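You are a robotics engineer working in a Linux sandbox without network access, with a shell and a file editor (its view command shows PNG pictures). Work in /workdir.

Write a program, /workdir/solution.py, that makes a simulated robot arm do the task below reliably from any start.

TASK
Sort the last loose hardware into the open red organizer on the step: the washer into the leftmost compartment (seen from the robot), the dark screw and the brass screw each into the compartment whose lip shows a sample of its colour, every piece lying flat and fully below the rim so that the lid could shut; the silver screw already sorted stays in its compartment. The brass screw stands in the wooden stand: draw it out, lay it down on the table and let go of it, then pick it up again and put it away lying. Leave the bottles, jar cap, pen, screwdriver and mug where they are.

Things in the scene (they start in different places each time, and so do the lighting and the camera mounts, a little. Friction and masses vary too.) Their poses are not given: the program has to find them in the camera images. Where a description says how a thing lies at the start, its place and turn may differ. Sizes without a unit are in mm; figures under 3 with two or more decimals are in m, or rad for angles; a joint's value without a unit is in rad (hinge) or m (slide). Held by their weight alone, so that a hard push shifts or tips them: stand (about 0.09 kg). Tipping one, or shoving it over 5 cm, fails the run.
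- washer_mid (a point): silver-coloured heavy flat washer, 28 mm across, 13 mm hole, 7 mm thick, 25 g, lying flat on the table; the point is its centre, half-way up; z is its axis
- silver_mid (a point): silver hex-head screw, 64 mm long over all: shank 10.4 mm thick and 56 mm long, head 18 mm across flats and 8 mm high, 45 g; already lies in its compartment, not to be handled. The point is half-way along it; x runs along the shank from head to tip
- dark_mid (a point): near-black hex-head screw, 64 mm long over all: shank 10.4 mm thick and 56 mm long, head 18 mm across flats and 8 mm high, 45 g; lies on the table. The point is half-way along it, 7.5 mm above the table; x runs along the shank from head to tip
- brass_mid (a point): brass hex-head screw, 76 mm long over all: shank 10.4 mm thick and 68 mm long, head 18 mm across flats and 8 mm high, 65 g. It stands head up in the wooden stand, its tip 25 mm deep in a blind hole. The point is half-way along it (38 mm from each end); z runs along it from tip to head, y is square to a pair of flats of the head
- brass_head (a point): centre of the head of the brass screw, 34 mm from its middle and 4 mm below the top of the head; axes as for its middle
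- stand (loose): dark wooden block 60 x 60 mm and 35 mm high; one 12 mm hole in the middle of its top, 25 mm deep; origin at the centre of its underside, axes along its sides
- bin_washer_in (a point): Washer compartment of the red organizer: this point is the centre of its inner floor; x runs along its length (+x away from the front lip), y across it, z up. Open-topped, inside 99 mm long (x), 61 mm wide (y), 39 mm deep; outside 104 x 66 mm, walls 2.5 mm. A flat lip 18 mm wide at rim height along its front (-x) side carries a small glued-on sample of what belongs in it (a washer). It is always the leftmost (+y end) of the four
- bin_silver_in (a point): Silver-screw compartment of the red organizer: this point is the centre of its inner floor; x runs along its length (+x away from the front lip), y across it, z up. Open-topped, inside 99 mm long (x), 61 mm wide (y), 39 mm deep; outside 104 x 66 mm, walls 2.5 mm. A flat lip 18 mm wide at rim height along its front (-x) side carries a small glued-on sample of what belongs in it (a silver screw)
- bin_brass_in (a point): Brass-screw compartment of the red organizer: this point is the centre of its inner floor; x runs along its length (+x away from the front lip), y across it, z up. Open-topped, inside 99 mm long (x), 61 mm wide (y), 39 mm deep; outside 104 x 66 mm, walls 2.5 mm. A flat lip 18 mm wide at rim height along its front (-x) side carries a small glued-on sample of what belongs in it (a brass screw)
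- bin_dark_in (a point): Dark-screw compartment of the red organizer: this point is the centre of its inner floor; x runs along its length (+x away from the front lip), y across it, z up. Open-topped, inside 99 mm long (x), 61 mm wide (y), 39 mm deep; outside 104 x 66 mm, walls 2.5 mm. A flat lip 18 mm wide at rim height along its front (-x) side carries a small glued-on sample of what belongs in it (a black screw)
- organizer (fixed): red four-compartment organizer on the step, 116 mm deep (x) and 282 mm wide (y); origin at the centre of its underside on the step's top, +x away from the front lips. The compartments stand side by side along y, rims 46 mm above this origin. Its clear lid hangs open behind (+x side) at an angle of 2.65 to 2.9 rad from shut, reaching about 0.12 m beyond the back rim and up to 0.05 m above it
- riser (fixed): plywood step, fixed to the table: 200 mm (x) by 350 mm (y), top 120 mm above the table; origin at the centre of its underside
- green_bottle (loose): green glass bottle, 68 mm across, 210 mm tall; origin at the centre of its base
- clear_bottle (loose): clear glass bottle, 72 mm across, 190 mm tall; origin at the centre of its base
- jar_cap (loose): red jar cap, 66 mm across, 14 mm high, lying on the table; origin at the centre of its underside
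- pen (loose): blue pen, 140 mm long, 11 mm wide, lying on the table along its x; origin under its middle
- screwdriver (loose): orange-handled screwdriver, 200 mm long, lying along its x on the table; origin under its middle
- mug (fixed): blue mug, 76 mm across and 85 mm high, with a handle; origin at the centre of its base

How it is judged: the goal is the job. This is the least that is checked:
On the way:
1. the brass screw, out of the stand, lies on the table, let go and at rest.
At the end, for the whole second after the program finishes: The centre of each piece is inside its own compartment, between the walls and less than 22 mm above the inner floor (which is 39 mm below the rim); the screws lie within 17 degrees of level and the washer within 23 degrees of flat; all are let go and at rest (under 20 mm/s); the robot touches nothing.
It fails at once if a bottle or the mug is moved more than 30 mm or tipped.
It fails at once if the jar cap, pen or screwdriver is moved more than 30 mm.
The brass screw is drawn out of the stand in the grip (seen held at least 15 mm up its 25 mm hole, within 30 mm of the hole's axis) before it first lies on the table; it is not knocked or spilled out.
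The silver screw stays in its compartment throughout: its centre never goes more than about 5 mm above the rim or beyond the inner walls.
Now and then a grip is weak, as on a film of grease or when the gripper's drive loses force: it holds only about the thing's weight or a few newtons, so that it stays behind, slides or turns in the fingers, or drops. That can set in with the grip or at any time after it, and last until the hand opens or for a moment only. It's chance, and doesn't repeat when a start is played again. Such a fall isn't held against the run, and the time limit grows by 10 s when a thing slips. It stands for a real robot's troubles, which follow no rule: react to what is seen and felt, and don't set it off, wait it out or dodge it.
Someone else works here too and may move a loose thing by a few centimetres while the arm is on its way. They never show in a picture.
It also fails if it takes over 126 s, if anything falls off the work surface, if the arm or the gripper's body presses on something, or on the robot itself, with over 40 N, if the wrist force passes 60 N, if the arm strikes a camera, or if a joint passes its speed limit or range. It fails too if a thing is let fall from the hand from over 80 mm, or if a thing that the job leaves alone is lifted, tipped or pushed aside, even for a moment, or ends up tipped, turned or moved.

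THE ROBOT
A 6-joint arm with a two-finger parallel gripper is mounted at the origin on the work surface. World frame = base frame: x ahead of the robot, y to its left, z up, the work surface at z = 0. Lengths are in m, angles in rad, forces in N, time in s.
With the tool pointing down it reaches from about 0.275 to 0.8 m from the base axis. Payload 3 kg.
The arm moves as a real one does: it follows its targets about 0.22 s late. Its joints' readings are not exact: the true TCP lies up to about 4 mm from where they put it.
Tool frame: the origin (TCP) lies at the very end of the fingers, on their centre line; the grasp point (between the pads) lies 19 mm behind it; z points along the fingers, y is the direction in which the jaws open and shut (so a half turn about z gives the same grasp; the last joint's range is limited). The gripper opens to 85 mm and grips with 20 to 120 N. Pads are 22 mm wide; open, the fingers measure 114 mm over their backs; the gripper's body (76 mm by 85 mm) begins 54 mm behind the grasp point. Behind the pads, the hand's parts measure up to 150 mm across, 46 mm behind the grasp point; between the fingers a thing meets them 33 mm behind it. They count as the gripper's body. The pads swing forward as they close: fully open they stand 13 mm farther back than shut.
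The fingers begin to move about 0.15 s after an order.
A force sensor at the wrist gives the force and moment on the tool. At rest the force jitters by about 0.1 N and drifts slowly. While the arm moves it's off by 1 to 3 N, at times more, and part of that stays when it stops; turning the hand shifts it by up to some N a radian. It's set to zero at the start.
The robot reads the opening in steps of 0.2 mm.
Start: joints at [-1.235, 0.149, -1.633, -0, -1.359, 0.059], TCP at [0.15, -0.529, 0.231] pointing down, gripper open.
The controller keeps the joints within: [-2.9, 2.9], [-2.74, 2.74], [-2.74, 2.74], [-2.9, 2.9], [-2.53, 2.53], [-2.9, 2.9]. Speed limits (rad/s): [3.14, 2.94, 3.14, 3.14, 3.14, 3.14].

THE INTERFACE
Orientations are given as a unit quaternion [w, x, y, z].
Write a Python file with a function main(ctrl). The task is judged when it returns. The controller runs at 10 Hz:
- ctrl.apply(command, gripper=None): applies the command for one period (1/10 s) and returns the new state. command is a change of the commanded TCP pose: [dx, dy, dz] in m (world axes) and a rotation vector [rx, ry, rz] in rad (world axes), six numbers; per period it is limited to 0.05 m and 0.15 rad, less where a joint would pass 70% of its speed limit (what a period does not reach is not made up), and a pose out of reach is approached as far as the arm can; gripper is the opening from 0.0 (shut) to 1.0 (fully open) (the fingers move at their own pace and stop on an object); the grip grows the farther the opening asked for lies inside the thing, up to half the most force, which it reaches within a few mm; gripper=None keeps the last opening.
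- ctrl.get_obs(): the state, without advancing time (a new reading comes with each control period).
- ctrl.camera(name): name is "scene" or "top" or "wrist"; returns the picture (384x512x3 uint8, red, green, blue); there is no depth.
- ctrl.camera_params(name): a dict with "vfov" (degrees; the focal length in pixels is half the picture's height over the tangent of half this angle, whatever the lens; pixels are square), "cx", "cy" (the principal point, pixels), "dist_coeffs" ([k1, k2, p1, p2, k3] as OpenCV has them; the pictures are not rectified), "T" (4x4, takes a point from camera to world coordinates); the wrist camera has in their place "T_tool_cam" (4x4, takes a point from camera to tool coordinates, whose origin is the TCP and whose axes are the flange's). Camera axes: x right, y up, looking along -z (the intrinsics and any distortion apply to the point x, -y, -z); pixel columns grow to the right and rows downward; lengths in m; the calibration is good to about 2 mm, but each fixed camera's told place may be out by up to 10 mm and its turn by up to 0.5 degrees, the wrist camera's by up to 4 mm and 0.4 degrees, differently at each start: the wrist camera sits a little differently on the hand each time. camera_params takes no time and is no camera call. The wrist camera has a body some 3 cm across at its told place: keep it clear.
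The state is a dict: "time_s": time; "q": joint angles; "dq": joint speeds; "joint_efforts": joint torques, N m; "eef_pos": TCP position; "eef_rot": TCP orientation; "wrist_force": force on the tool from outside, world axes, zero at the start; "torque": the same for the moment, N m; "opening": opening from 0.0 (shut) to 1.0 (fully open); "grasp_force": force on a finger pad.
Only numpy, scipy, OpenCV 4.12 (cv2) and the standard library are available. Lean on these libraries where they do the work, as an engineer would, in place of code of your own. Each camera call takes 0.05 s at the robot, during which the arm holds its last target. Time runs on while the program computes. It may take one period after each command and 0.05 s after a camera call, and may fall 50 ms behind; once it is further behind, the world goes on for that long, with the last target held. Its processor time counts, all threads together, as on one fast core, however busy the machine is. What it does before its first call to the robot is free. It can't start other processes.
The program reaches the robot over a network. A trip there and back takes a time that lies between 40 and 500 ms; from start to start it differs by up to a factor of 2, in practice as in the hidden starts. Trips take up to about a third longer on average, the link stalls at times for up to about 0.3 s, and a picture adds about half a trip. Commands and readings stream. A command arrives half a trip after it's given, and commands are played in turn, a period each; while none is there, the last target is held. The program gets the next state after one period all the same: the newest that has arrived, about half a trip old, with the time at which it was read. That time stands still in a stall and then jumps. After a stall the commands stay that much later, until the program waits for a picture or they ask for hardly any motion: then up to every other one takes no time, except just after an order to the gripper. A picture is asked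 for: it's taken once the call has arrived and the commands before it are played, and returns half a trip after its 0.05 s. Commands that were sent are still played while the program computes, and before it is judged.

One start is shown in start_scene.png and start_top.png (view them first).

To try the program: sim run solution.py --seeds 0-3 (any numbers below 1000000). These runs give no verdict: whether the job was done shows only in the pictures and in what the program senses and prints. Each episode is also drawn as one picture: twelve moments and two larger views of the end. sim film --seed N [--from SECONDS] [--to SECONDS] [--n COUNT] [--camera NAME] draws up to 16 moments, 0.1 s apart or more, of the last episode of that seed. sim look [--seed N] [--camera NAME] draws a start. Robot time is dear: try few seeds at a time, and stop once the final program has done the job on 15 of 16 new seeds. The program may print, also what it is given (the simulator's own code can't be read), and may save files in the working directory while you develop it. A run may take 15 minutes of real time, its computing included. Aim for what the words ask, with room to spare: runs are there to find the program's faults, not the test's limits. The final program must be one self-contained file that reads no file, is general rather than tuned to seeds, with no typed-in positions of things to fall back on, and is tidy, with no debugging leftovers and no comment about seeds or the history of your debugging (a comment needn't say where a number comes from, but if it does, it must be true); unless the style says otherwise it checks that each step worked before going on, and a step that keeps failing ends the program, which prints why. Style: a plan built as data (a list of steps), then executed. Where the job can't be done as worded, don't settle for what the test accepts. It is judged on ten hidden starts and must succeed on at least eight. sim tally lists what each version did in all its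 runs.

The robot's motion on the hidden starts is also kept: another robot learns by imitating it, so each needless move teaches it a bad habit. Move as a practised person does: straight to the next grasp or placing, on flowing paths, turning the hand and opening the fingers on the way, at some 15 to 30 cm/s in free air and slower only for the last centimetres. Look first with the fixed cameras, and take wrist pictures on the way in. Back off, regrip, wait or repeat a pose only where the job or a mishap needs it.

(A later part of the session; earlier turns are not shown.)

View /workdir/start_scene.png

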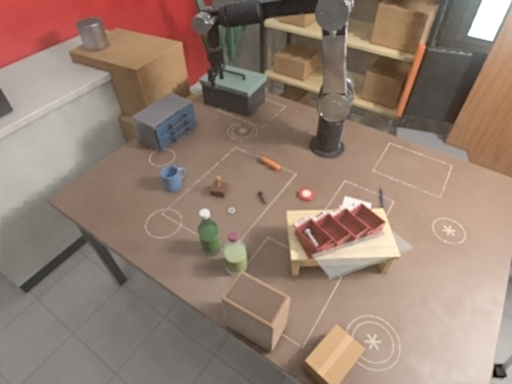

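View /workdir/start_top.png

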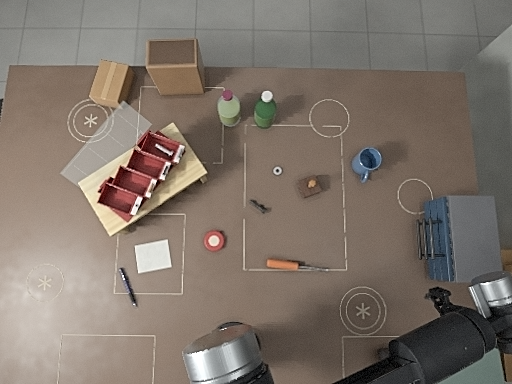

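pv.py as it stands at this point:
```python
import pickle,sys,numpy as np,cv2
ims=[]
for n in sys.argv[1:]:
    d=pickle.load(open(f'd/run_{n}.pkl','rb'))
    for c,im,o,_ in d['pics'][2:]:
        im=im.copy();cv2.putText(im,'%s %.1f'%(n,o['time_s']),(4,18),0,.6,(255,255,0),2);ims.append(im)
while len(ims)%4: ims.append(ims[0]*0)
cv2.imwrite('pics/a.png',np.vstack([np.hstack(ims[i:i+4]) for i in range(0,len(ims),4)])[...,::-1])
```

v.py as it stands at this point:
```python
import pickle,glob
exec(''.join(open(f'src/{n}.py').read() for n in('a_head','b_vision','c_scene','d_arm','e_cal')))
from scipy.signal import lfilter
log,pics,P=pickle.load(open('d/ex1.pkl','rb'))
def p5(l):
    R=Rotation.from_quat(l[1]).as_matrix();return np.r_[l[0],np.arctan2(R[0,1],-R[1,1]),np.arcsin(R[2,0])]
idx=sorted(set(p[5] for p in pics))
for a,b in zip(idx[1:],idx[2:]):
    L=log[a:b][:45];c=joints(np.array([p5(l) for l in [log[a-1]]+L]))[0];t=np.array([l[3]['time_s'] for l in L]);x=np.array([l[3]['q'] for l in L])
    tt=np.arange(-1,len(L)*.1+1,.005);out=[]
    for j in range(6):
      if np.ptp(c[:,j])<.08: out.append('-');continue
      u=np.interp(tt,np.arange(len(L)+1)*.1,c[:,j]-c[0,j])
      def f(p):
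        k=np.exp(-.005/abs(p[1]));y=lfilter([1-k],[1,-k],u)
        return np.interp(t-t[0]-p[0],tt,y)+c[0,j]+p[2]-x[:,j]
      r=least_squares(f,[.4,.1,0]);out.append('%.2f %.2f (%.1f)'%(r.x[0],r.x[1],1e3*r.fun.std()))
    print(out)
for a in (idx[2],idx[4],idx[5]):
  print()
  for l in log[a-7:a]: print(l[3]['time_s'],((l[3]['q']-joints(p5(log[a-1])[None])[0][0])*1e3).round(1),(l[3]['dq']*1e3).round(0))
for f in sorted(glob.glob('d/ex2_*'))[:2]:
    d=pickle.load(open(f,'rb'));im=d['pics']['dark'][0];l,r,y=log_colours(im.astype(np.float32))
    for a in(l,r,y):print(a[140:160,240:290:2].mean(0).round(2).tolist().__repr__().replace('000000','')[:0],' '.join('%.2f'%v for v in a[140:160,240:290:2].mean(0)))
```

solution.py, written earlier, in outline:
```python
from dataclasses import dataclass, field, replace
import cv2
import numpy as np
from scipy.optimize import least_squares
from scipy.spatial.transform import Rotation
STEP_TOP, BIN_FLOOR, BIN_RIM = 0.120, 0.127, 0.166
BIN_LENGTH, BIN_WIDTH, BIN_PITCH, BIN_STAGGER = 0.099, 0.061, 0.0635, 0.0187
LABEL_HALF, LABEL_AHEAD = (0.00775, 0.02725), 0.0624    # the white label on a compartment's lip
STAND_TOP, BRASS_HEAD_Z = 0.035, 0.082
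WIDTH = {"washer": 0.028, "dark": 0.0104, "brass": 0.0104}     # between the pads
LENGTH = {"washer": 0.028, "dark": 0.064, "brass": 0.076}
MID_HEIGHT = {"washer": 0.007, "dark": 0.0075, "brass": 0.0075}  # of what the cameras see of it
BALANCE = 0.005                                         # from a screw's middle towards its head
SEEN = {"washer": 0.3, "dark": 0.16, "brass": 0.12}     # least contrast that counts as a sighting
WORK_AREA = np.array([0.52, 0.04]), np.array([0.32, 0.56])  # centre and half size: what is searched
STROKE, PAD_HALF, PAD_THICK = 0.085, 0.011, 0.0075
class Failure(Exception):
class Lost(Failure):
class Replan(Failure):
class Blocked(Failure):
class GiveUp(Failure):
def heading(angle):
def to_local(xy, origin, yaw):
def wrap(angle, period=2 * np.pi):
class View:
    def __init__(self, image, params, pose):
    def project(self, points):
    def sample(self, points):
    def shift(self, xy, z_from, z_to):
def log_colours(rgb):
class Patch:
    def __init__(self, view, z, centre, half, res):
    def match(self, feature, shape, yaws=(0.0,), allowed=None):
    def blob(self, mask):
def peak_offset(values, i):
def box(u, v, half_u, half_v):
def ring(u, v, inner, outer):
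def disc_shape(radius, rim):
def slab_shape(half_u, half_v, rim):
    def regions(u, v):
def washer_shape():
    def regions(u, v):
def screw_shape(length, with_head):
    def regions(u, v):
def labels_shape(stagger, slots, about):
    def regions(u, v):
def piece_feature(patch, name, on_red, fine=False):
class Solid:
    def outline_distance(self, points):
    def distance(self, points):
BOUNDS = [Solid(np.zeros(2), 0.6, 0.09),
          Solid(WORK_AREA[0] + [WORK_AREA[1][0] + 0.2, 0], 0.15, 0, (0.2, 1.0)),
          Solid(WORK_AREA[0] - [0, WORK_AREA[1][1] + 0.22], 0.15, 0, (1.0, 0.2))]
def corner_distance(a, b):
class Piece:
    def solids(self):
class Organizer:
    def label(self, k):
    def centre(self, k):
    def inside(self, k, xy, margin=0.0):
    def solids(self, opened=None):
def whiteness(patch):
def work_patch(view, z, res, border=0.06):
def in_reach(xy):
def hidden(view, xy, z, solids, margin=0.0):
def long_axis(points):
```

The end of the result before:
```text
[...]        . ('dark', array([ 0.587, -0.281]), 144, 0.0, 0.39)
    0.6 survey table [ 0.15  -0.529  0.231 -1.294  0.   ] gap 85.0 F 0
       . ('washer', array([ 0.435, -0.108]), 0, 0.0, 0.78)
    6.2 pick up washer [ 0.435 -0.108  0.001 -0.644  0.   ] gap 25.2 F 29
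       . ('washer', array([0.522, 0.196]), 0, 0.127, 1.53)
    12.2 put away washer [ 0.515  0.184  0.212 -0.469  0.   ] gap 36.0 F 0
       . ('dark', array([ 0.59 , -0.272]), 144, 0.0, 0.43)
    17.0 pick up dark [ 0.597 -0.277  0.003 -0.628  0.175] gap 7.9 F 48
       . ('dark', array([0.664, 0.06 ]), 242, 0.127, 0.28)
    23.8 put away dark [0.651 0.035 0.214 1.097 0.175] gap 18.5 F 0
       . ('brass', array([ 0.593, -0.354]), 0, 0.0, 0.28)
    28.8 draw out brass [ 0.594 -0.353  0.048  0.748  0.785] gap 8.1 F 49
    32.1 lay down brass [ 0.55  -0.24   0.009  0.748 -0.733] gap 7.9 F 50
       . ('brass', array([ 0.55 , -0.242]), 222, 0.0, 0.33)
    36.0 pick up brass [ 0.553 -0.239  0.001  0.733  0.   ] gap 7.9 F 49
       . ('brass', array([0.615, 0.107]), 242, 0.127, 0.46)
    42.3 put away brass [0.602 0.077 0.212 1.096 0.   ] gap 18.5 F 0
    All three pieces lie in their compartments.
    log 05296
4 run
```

```bash
cd /workdir; python3 pv.py 92596 05296; ls pics | tail -20; sim film --seed 11 --from 4 --to 20 --n 16; sim tally | tail -3
```

View /workdir/pics/a.png

```text
c.png
film_25_0.png
film_29_3.png
film_29_4.png
film_29_5.png
film_29_6.png
film_31_0.png
film_31_1.png
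film_33_0.png
film_33_1.png
film_37_11.png
film_37_12.png
film_37_2.png
film_37_7.png
look_1.png
look_2.png
scene0.png
scene1.png
top0.png
top1.png
picture: /workdir/pics/part_0_11.png
version 6, dev.py: 2 runs, on seeds 0-1; peak wrist force 20 N, highest fall 2 mm, largest shift of a thing to be left alone 0 mm
version 7, dev.py: 4 runs, on seeds 2,7,11-12; peak wrist force 17 N, highest fall 4 mm, largest shift of a thing to be left alone 1 mm
The program as it stands hasn't run.
```

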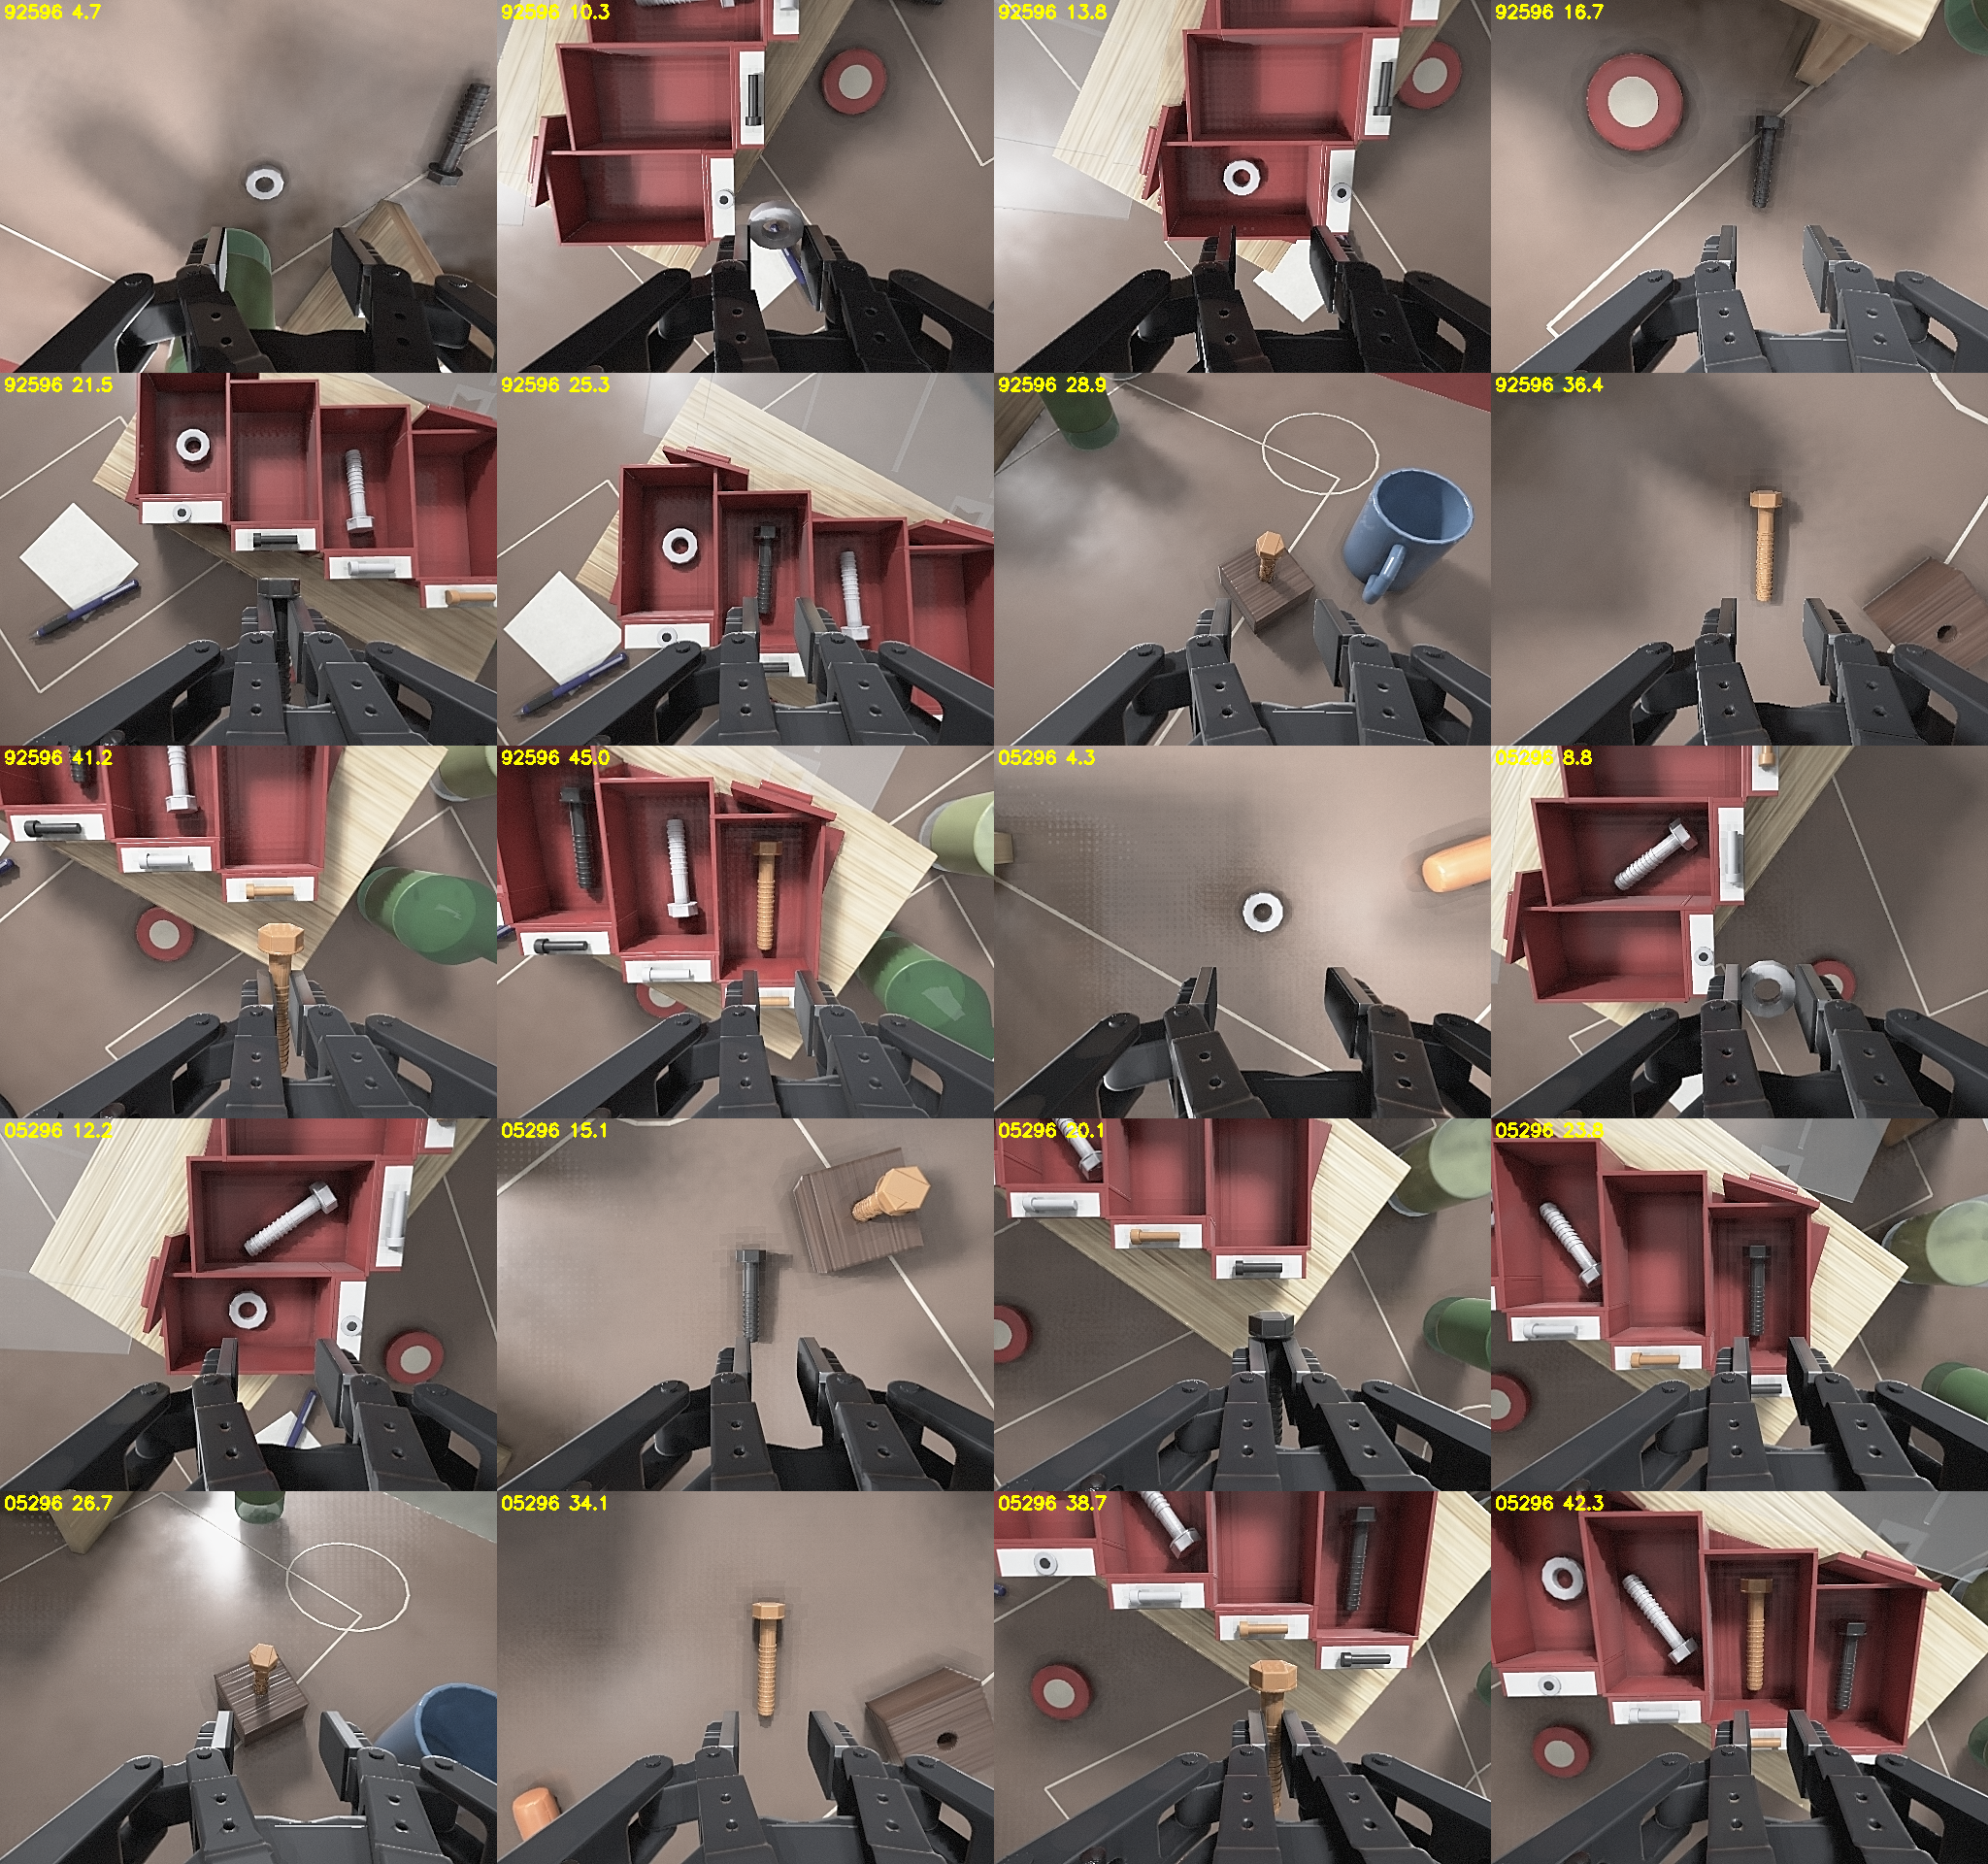

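```bash
cd /workdir; cat > inj_tail.py <<'E'

# ---- fault injection: (action, piece, periods into the action)
SETS={0:[('put away','washer',13),('put away','dark',24),('lay down','brass',15)],
      1:[('put away','washer',26),('put away','dark',12),('lay down','brass',8)],
      2:[('put away','washer',19),('put away','dark',33),('put away','brass',22)],
      3:[('put away','washer',34),('put away','dark',18),('lay down','brass',3),('put away','brass',31)]}
PICK=PICKS
_st=dict(cur=None,n=0,todo=None,left=0)
for _k in list(ACTIONS):
    def _mk2(k,f):
        def g(job,name):
            _st.update(cur=(k,name),n=0)
            try: f(job,name)
            finally: _st['cur']=None
        return g
    ACTIONS[_k]=_mk2(_k,ACTIONS[_k])
_ap=_Rec.apply
def _apply(s,cmd,g=None):
    if _st['todo'] is None: _st['todo']=list(SETS[PICK['%05d'%(int(s.c.camera_params('top')['T'][0,3]*1e6)%100000)]])
    _st['n']+=1
    if _st['left']:
        _st['left']-=1
        if not _st['left'] and g is None: g=_st['back']
    elif _st['cur'] and (*_st['cur'],_st['n']) in _st['todo']:
        _st['todo'].remove((*_st['cur'],_st['n']));w=WIDTH[_st['cur'][1]]
        g=(w+.003)/STROKE;_st.update(left=3,back=(w-SQUEEZE)/STROKE);print('INJECT',_st['cur'],_st['n'],s.c.get_obs()['time_s'])
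    return _ap(s,cmd,g)
_Rec.apply=_apply
E
(cat dev.py; sed 's/PICKS/{"13239":0,"87615":1,"97769":2,"23167":3}/' inj_tail.py) > inj.py; sim run inj.py --seeds 3-6 | grep -v -- "-9.0)"; sim tally | tail -2
```

```text
seed 3: ran (64.83 s, 1.07 s of it while the program computed)
  peaks (forces smoothed over 0.04 s; joint_speed as a share of its limit): {'wrist_N': 15.79, 'joint_speed': 0.4}; upsets: ['washer was moved 25 mm at 3.1 s']
  printed:
       . ('brass', array([ 0.586, -0.238]), 0, 0.0, 0.17)
       . ('washer', array([ 0.5  , -0.076]), 0, 0.0, 0.57)
       . ('dark', array([ 0.469, -0.193]), 48, 0.0, 0.37)
    0.8 survey table [ 0.15  -0.529  0.231 -1.294  0.   ] gap 85.0 F 0
       . ('washer', array([ 0.485, -0.059]), 0, 0.0, 0.75)
    6.7 pick up washer [ 0.485 -0.059  0.001 -0.57   0.   ] gap 25.4 F 33
    INJECT ('put away', 'washer') 13 7.9083
    9.1 s, put away washer: the piece slipped out of the fingers
       . ('washer', array([0.451, 0.121]), 0, 0.0, 0.62)
       . ('washer', array([0.42 , 0.363]), 0, 0.12, 0.21)
       . ('washer', array([0.466, 0.355]), 0, 0.127, 0.16)
       . ('washer', array([0.451, 0.122]), 0, 0.0, 0.74)
    14.5 pick up washer [ 0.454  0.122  0.003 -0.221  0.175] gap 25.2 F 27
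       . ('washer', array([0.468, 0.322]), 0, 0.127, 1.72)
    20.4 put away washer [ 0.464  0.308  0.216 -0.396  0.   ] gap 36.0 F 0
       . ('dark', array([ 0.464, -0.192]), 228, 0.0, 0.46)
    25.9 pick up dark [ 0.468 -0.188  0.001  0.838  0.   ] gap 7.9 F 50
    INJECT ('put away', 'dark') 24 28.1583
    29.8 s, put away dark: the piece slipped out of the fingers
       . ('dark', array([0.504, 0.087]), 80, 0.0, 0.3)
       . ('dark', array([0.554, 0.169]), 132, 0.12, 0.1)
       . ('dark', array([0.603, 0.158]), 144, 0.127, 0.03)
       . ('dark', array([0.505, 0.089]), 78, 0.0, 0.25)
    36.0 pick up dark [0.506 0.09  0.005 1.362 0.349] gap 7.9 F 43
       . ('dark', array([0.569, 0.242]), 66, 0.127, 0.29)
    42.2 put away dark [0.554 0.206 0.216 1.171 0.349] gap 18.5 F 0
       . ('brass', array([ 0.585, -0.238]), 0, 0.0, 0.3)
    47.7 draw out brass [ 0.586 -0.237  0.048  1.171  0.785] gap 9.5 F 14
    INJECT ('lay down', 'brass') 15 49.1083
    50.3 s, lay down brass: the piece slipped out of the fingers
       . ('brass', array([ 0.563, -0.177]), 218, 0.0, 0.29)
       . ('brass', array([ 0.587, -0.238]), 144, 0.035, 0.03)
       . ('brass', array([ 0.567, -0.244]), 0, 0.0, 0.05)
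       . ('brass', array([ 0.563, -0.175]), 218, 0.0, 0.34)
    56.7 pick up brass [ 0.567 -0.171  0.001  1.152  0.   ] gap 8.1 F 49
       . ('brass', array([0.619, 0.194]), 248, 0.127, 0.45)
    63.3 put away brass [0.607 0.166 0.212 1.171 0.   ] gap 18.5 F 0
    All three pieces lie in their compartments.
    log 13239
seed 4: ran (17.98 s, 0.37 s of it while the program computed)
  peaks (forces smoothed over 0.04 s; joint_speed as a share of its limit): {'wrist_N': 15.91, 'joint_speed': 0.27}
  printed:
       . ('brass', array([ 0.532, -0.296]), 0, 0.0, 0.18)
       . ('washer', array([ 0.487, -0.202]), 0, 0.0, 0.62)
       . ('dark', array([ 0.385, -0.236]), 36, 0.0, 0.35)
    0.7 survey table [ 0.15  -0.529  0.231 -1.294  0.   ] gap 85.0 F 0
       . ('washer', array([ 0.487, -0.198]), 0, 0.0, 0.77)
    6.3 pick up washer [ 0.487 -0.198  0.001 -0.775  0.   ] gap 25.2 F 32
    INJECT ('put away', 'washer') 26 8.7917
    10.4 s, put away washer: the piece slipped out of the fingers
       . ('washer', array([0.329, 0.236]), 0, 0.0, 0.18)
       . ('washer', array([0.537, 0.391]), 0, 0.12, 0.28)
       . ('washer', array([0.512, 0.343]), 0, 0.127, 0.08)
       . ('washer', array([0.258, 0.298]), 0, 0.0, 0.12)
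       . ('washer', array([0.507, 0.368]), 0, 0.12, 0.25)
       . ('washer', array([0.575, 0.274]), 0, 0.127, 0.17)
    16.0 s, put away washer: the washer piece is nowhere to be seen
    Stopping: 'put away washer' cannot be done.
    log 87615
seed 5: ran (12.79 s, 0.42 s of it while the program computed)
  peaks (forces smoothed over 0.04 s; joint_speed as a share of its limit): {'wrist_N': 16.26, 'joint_speed': 0.28}
  printed:
       . ('brass', array([ 0.567, -0.307]), 0, 0.0, 0.17)
       . ('washer', array([ 0.458, -0.077]), 0, 0.0, 0.67)
       . ('dark', array([ 0.429, -0.23 ]), 60, 0.0, 0.32)
    1.0 survey table [ 0.15  -0.529  0.231 -1.294  0.   ] gap 85.0 F 0
       . ('washer', array([ 0.455, -0.071]), 0, 0.0, 0.78)
    6.8 pick up washer [ 0.455 -0.071  0.001 -0.721  0.   ] gap 25.4 F 31
    INJECT ('put away', 'washer') 19 8.65
    9.8 s, put away washer: the piece slipped out of the fingers
       . ('washer', array([0.487, 0.194]), 0, 0.0, 0.71)
       . ('washer', array([0.559, 0.363]), 0, 0.12, 0.26)
       . ('washer', array([0.567, 0.291]), 0, 0.127, 0.13)
    11.2 s, pick up washer: there is no room for the hand at the piece
    11.2 s, pick up washer: there is no room for the hand at the piece
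    11.2 s, pick up washer: there is no room for the hand at the piece
    11.2 s, pick up washer: there is no room for the hand at the piece
    Stopping: 'pick up washer' cannot be done.
    log 97769
seed 6: ran (22.83 s, 0.49 s of it while the program computed)
  peaks (forces smoothed over 0.04 s; joint_speed as a share of its limit): {'wrist_N': 13.95, 'joint_speed': 0.43}
  printed:
       . ('brass', array([ 0.526, -0.413]), 0, 0.0, 0.2)
       . ('washer', array([ 0.436, -0.179]), 0, 0.0, 0.57)
       . ('dark', array([ 0.58 , -0.279]), 60, 0.0, 0.2)
    0.6 survey table [ 0.15  -0.529  0.231 -1.294  0.   ] gap 85.0 F 0
       . ('washer', array([ 0.437, -0.18 ]), 0, 0.0, 0.7)
    5.8 pick up washer [ 0.437 -0.18   0.001 -0.629  0.   ] gap 25.6 F 30
    INJECT ('put away', 'washer') 34 9.5583
       . ('washer', array([0.447, 0.168]), 0, 0.127, 1.27)
    11.9 put away washer [ 0.442  0.158  0.212 -0.455  0.   ] gap 36.0 F 0
       . ('dark', array([ 0.577, -0.271]), 52, 0.0, 0.45)
    17.2 pick up dark [ 0.574 -0.275  0.001  0.908  0.   ] gap 7.9 F 50
    INJECT ('put away', 'dark') 18 18.95
    20.0 s, put away dark: the piece slipped out of the fingers
       . ('dark', array([0.366, 0.014]), 24, 0.0, 0.14)
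       . ('dark', array([0.509, 0.002]), 242, 0.12, 0.38)
       . ('dark', array([0.575, 0.001]), 144, 0.127, 0.04)
    21.3 s, pick up dark: there is no room for the hand at the piece
    21.3 s, pick up dark: there is no room for the hand at the piece
    21.3 s, pick up dark: there is no room for the hand at the piece
    21.3 s, pick up dark: there is no room for the hand at the piece
    Stopping: 'pick up dark' cannot be done.
    log 23167
seed 3 drawn, picture: /workdir/pics/film_41_3.png
seed 4 drawn, picture: /workdir/pics/film_41_4.png
seed 5 drawn, picture: /workdir/pics/film_41_5.png
seed 6 drawn, picture: /workdir/pics/film_41_6.png
4 run
version 8, inj.py: 4 runs, on seeds 3-6; peak wrist force 16 N, highest fall 153 mm, largest shift of a thing to be left alone 1 mm
The program as it stands hasn't run.
```

```bash
cd /workdir; python3 pv.py 87615 97769 23167; sim film --seed 4 --from 8.8 --to 11.5 --n 12 --camera scene
```

View /workdir/pics/a.png

View /workdir/pics/film_41_4.png

```text
picture: /workdir/pics/part_1_4.png
```

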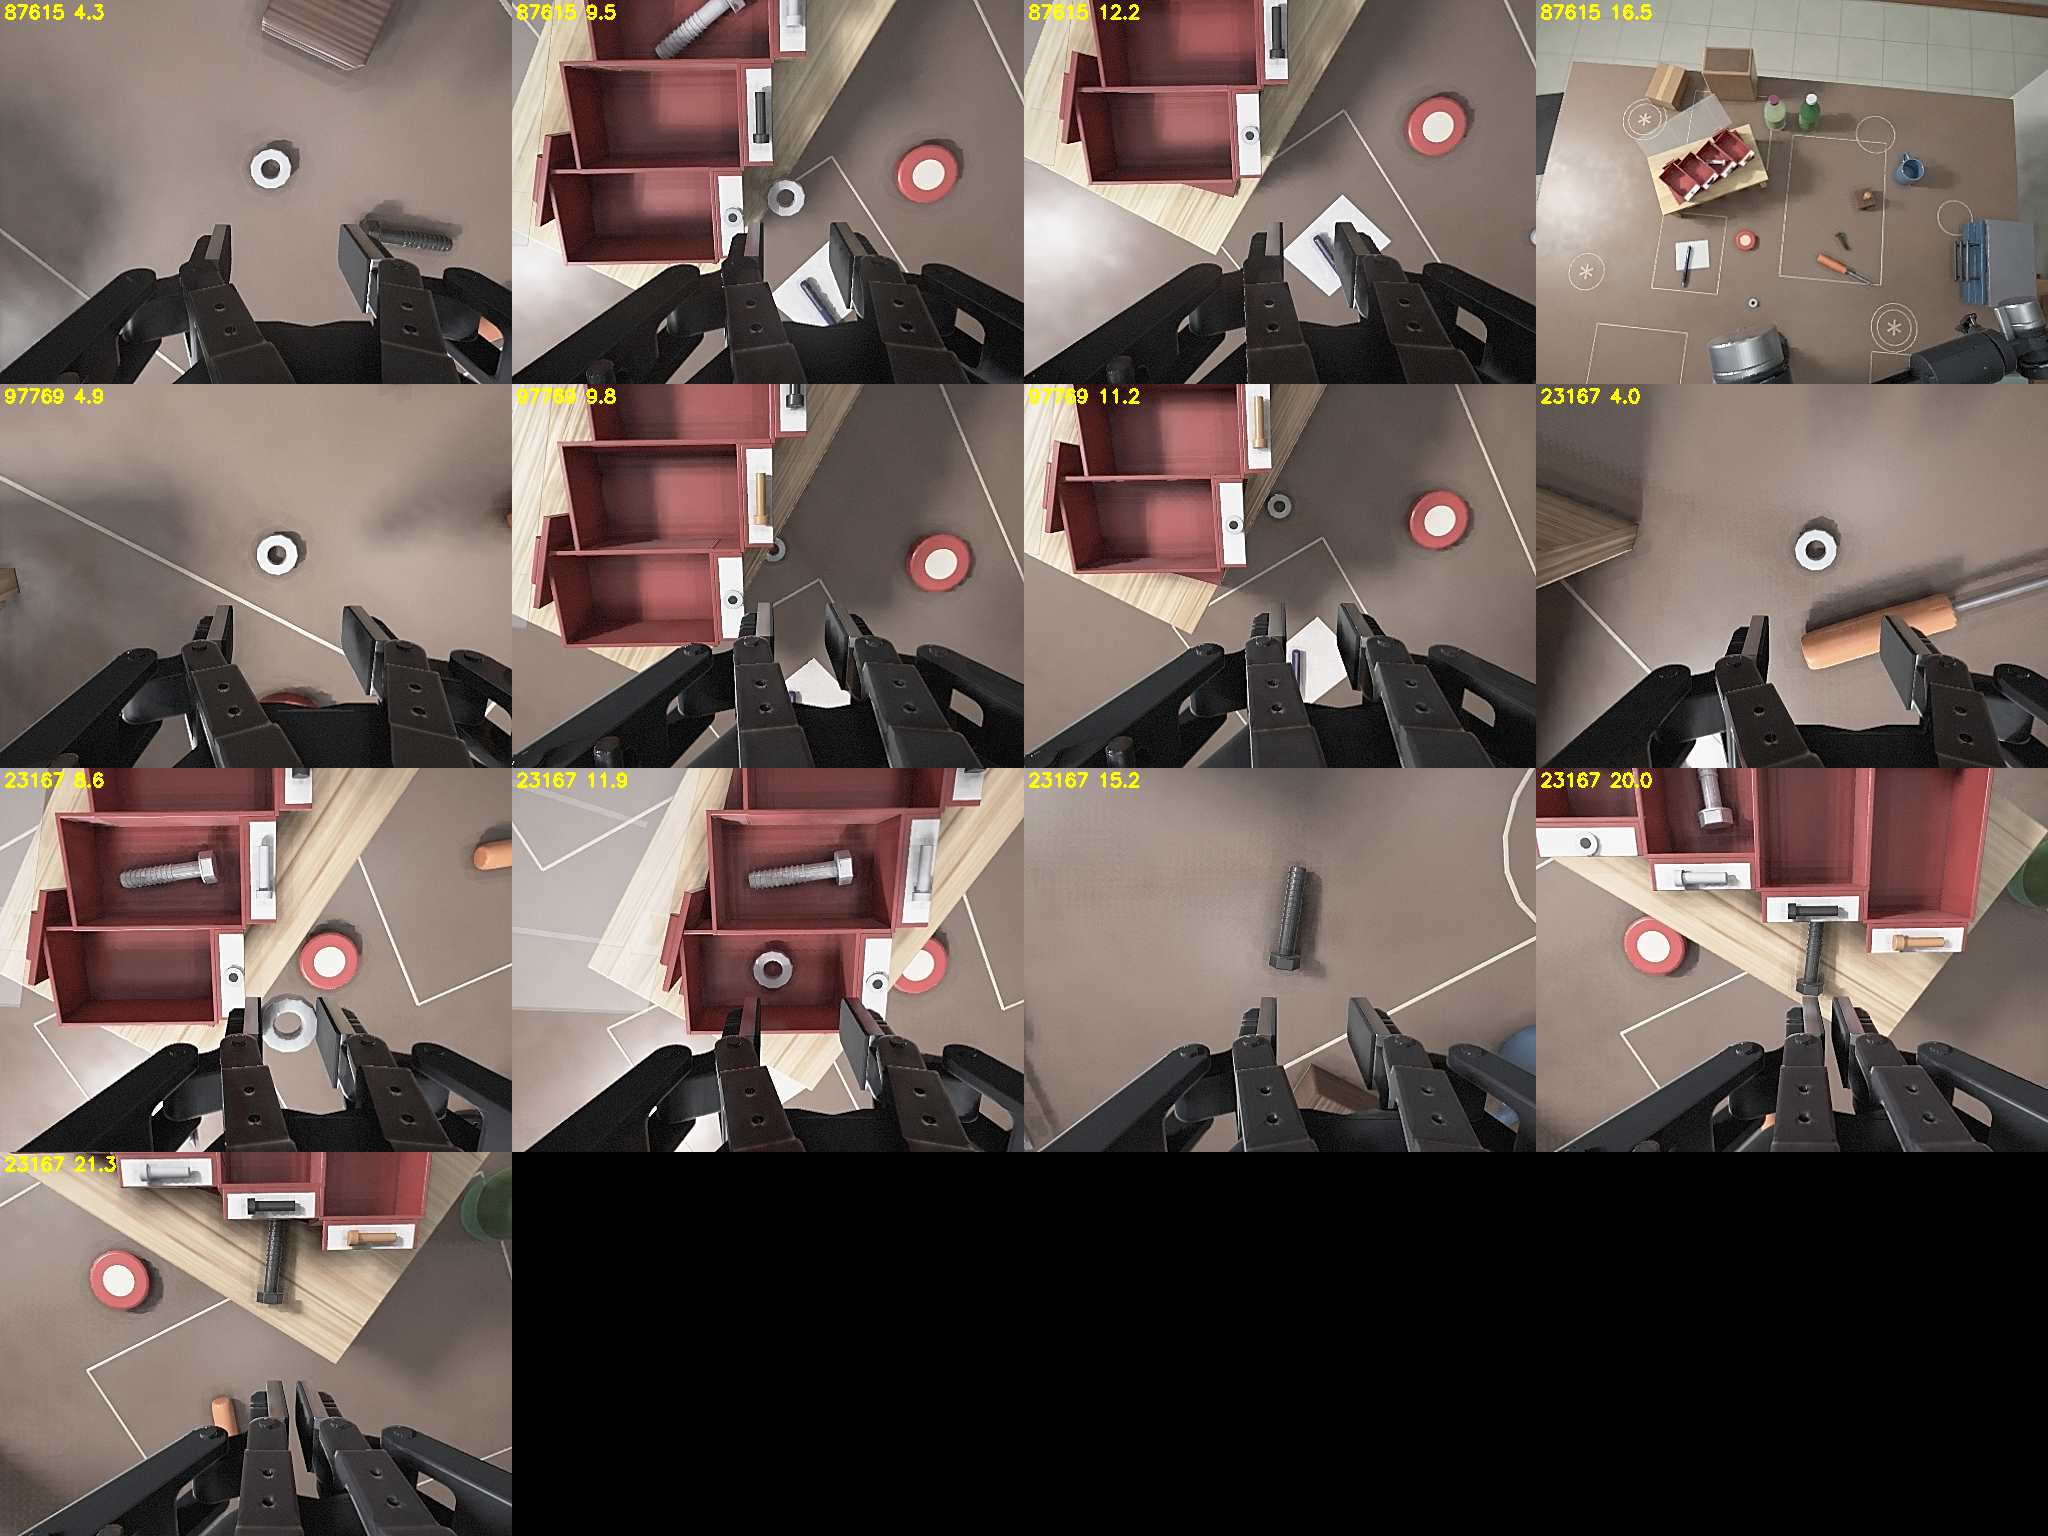

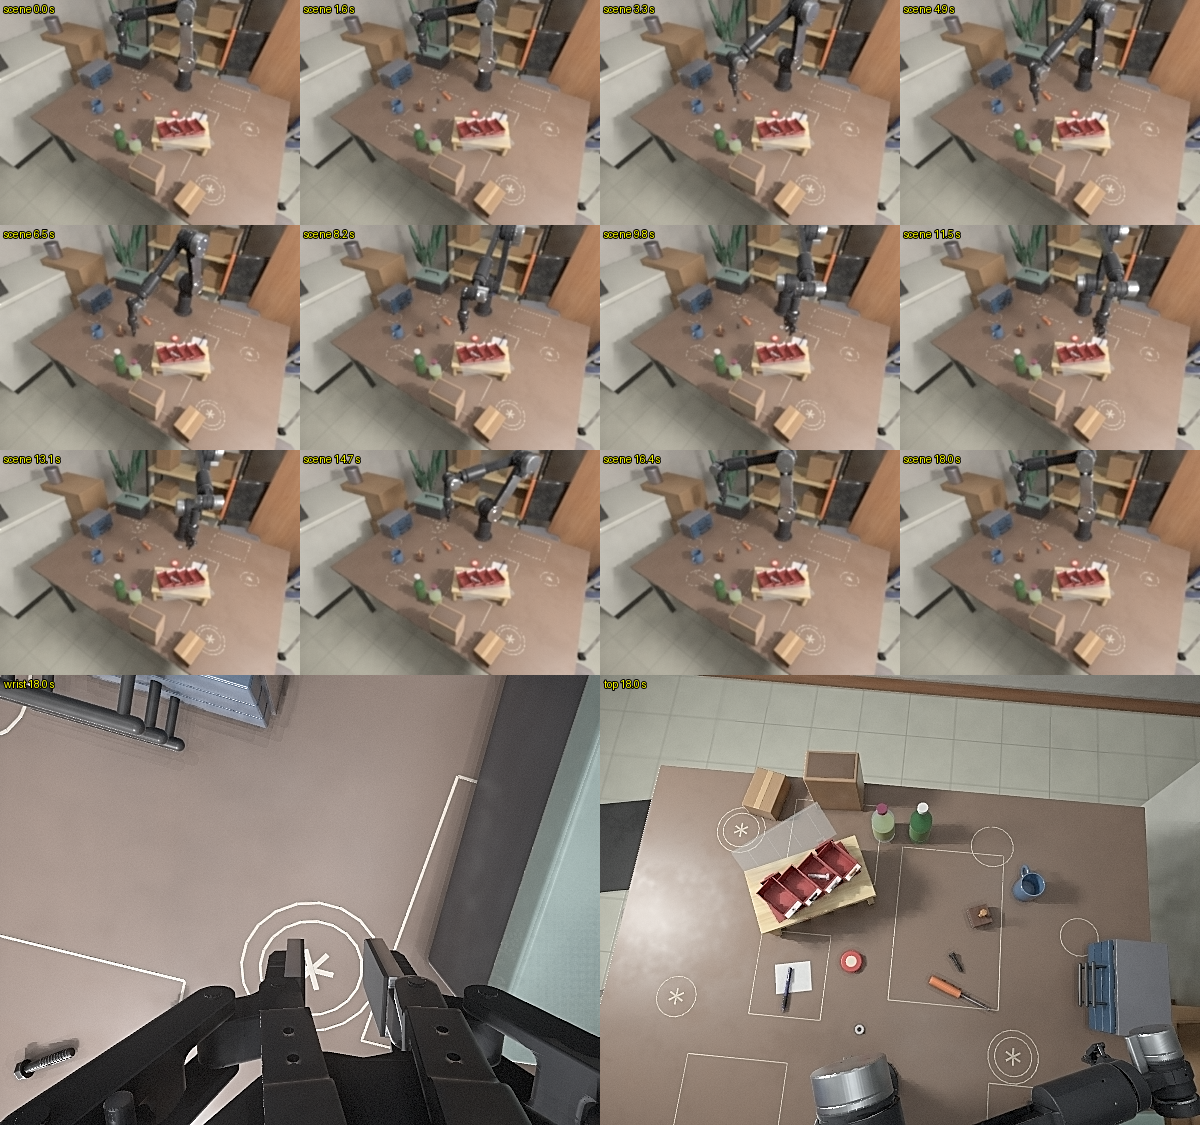

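```bash
cd /workdir; cat > t_o.py <<'E'
import pickle,glob
from solution import *
np.set_printoptions(precision=1,suppress=True,linewidth=200)
def views(d):
    P=d['P'];E=[];out=[]
    for c,im,s,_ in d['pics']:
        if c!='wrist':continue
        g=s['opening']*STROKE
        if g>.031 and len(E)<4:
            e=mount_error(im,P['wrist'],g)
            if e is not None:E.append(e)
        M=P['wrist']['T_tool_cam'].copy();M[:3,3]+=np.median(E,0) if E else 0
        F=np.eye(4);F[:3,:3]=Rotation.from_quat(s['eef_rot'],scalar_first=True).as_matrix();F[:3,3]=s['eef_pos']
        w=View(im,P['wrist'],F@M);w.hand=F;hide_hand(w,hand_spheres(g));out.append((w,s))
    return out,np.array(E)
if __name__=='__main__':
  for n in '08192 00675 81529 92596 05296'.split():
    d=pickle.load(open(f'd/run_{n}.pkl','rb'));V,E=views(d);v=View(d['pics'][0][1],d['P']['top'],d['P']['top']['T']);v.pose[:2,3]-=top_error(v,V[0][0]);o=find_organizer(v)
    print(n,(E*1e3).round(1).tolist())
    for i,k in((2,0),(5,o.slots['dark']),(9,o.slots['brass'])):
        q=refine_organizer(V[i][0],o,[j for j in range(4) if abs(j-k)<2]);print('  ',k,np.array(to_local(q.centre(2),o.centre(2),o.yaw))*1e3,np.degrees(q.yaw-o.yaw).round(1))
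E
python3 t_o.py; python3 - <<'E'
import pickle,cv2,numpy as np
d=pickle.load(open('d/seed2.pkl','rb'));log,pics,P=pickle.load(open('d/ex1.pkl','rb'))
a=cv2.resize(d['scene'][160:256,230:358],None,fx=6,fy=6,interpolation=cv2.INTER_CUBIC)
b=cv2.resize([p for p in pics if p[0]=='m45'][0][2][192:,:256],None,fx=3,fy=3)
cv2.imwrite('pics/a.png',np.hstack([a,b])[...,::-1])
E
```

View /workdir/pics/a.png

```text
08192 [[3.9, -0.9, 1.6], [3.5, -1.0, 2.5], [3.6, -0.9, 2.2]]
   0 [-3.6  3.9] 0.0
   2 [-1.8  6. ] 0.6
   3 [-2.4  6.6] 0.6
00675 [[3.6, -0.1, 2.6], [4.0, -0.2, 1.5]]
   0 [-6.3  2.6] 0.0
   1 [-4.1 -1. ] 0.0
   3 [-3.5 -0.9] 0.3
81529 [[1.9, 1.4, 1.5], [1.3, 1.5, 3.0], [1.1, 1.5, 3.5]]
   0 [-1.3 -4.9] 0.0
   3 [-0.9 -3.5] -0.1
   2 [-1.1 -3.9] -0.3
92596 [[5.6, -1.0, -0.6], [4.6, -1.1, -0.2]]
   0 [-4.6 -0.6] 0.0
   1 [-0.4 -4.8] -0.3
   3 [-1.1 -3.7] -0.1
05296 [[0.4, 0.5, 3.4], [0.4, 0.5, 3.2], [0.1, 0.4, 3.0], [0.2, 0.6, 3.8]]
   0 [3.6 4.9] 0.0
   3 [5.4 6.8] -0.5
   2 [4.7 6.1] -0.4
```

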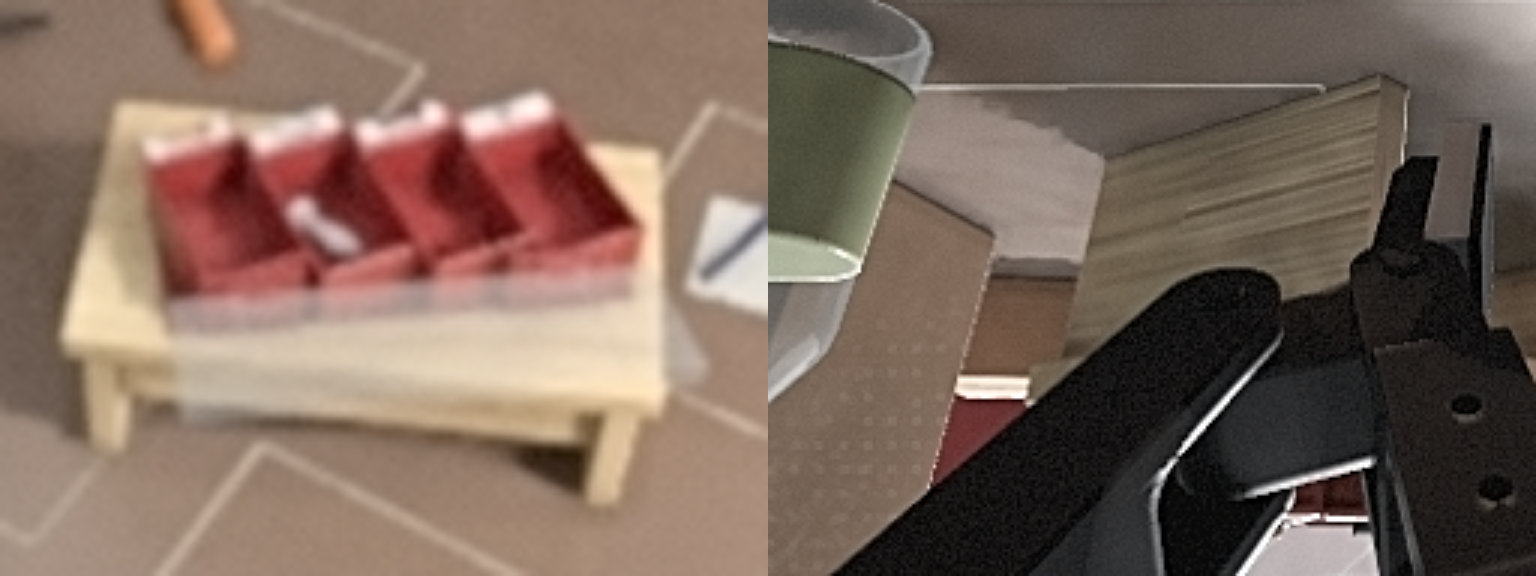

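```bash
cd /workdir; cat > v.py <<'E'
from t_o import *
r=[]
for n in '08192 81529 05296 92596'.split():
    d=pickle.load(open(f'd/run_{n}.pkl','rb'));V,E=views(d);w,s=V[1];g=s['opening']*STROKE
    M=d['P']['wrist']['T_tool_cam'].copy();M[:3,3]+=E[0 if len(E)<4 else 1]
    v=View(w.image,w.params,M);x,y=np.meshgrid(np.arange(.02,-.02,-.0001),np.arange(-.04,.04,.0001),indexing='ij')
    im=v.sample(np.dstack([x,y,x*0-pad_setback(g)]))[0].astype(np.uint8);im[[90,310],::4]=(0,255,0);r.append(im)
cv2.imwrite('pics/a.png',np.vstack([np.hstack(r[:2]),np.hstack(r[2:])])[...,::-1])
E
python3 v.py
```

View /workdir/pics/a.png

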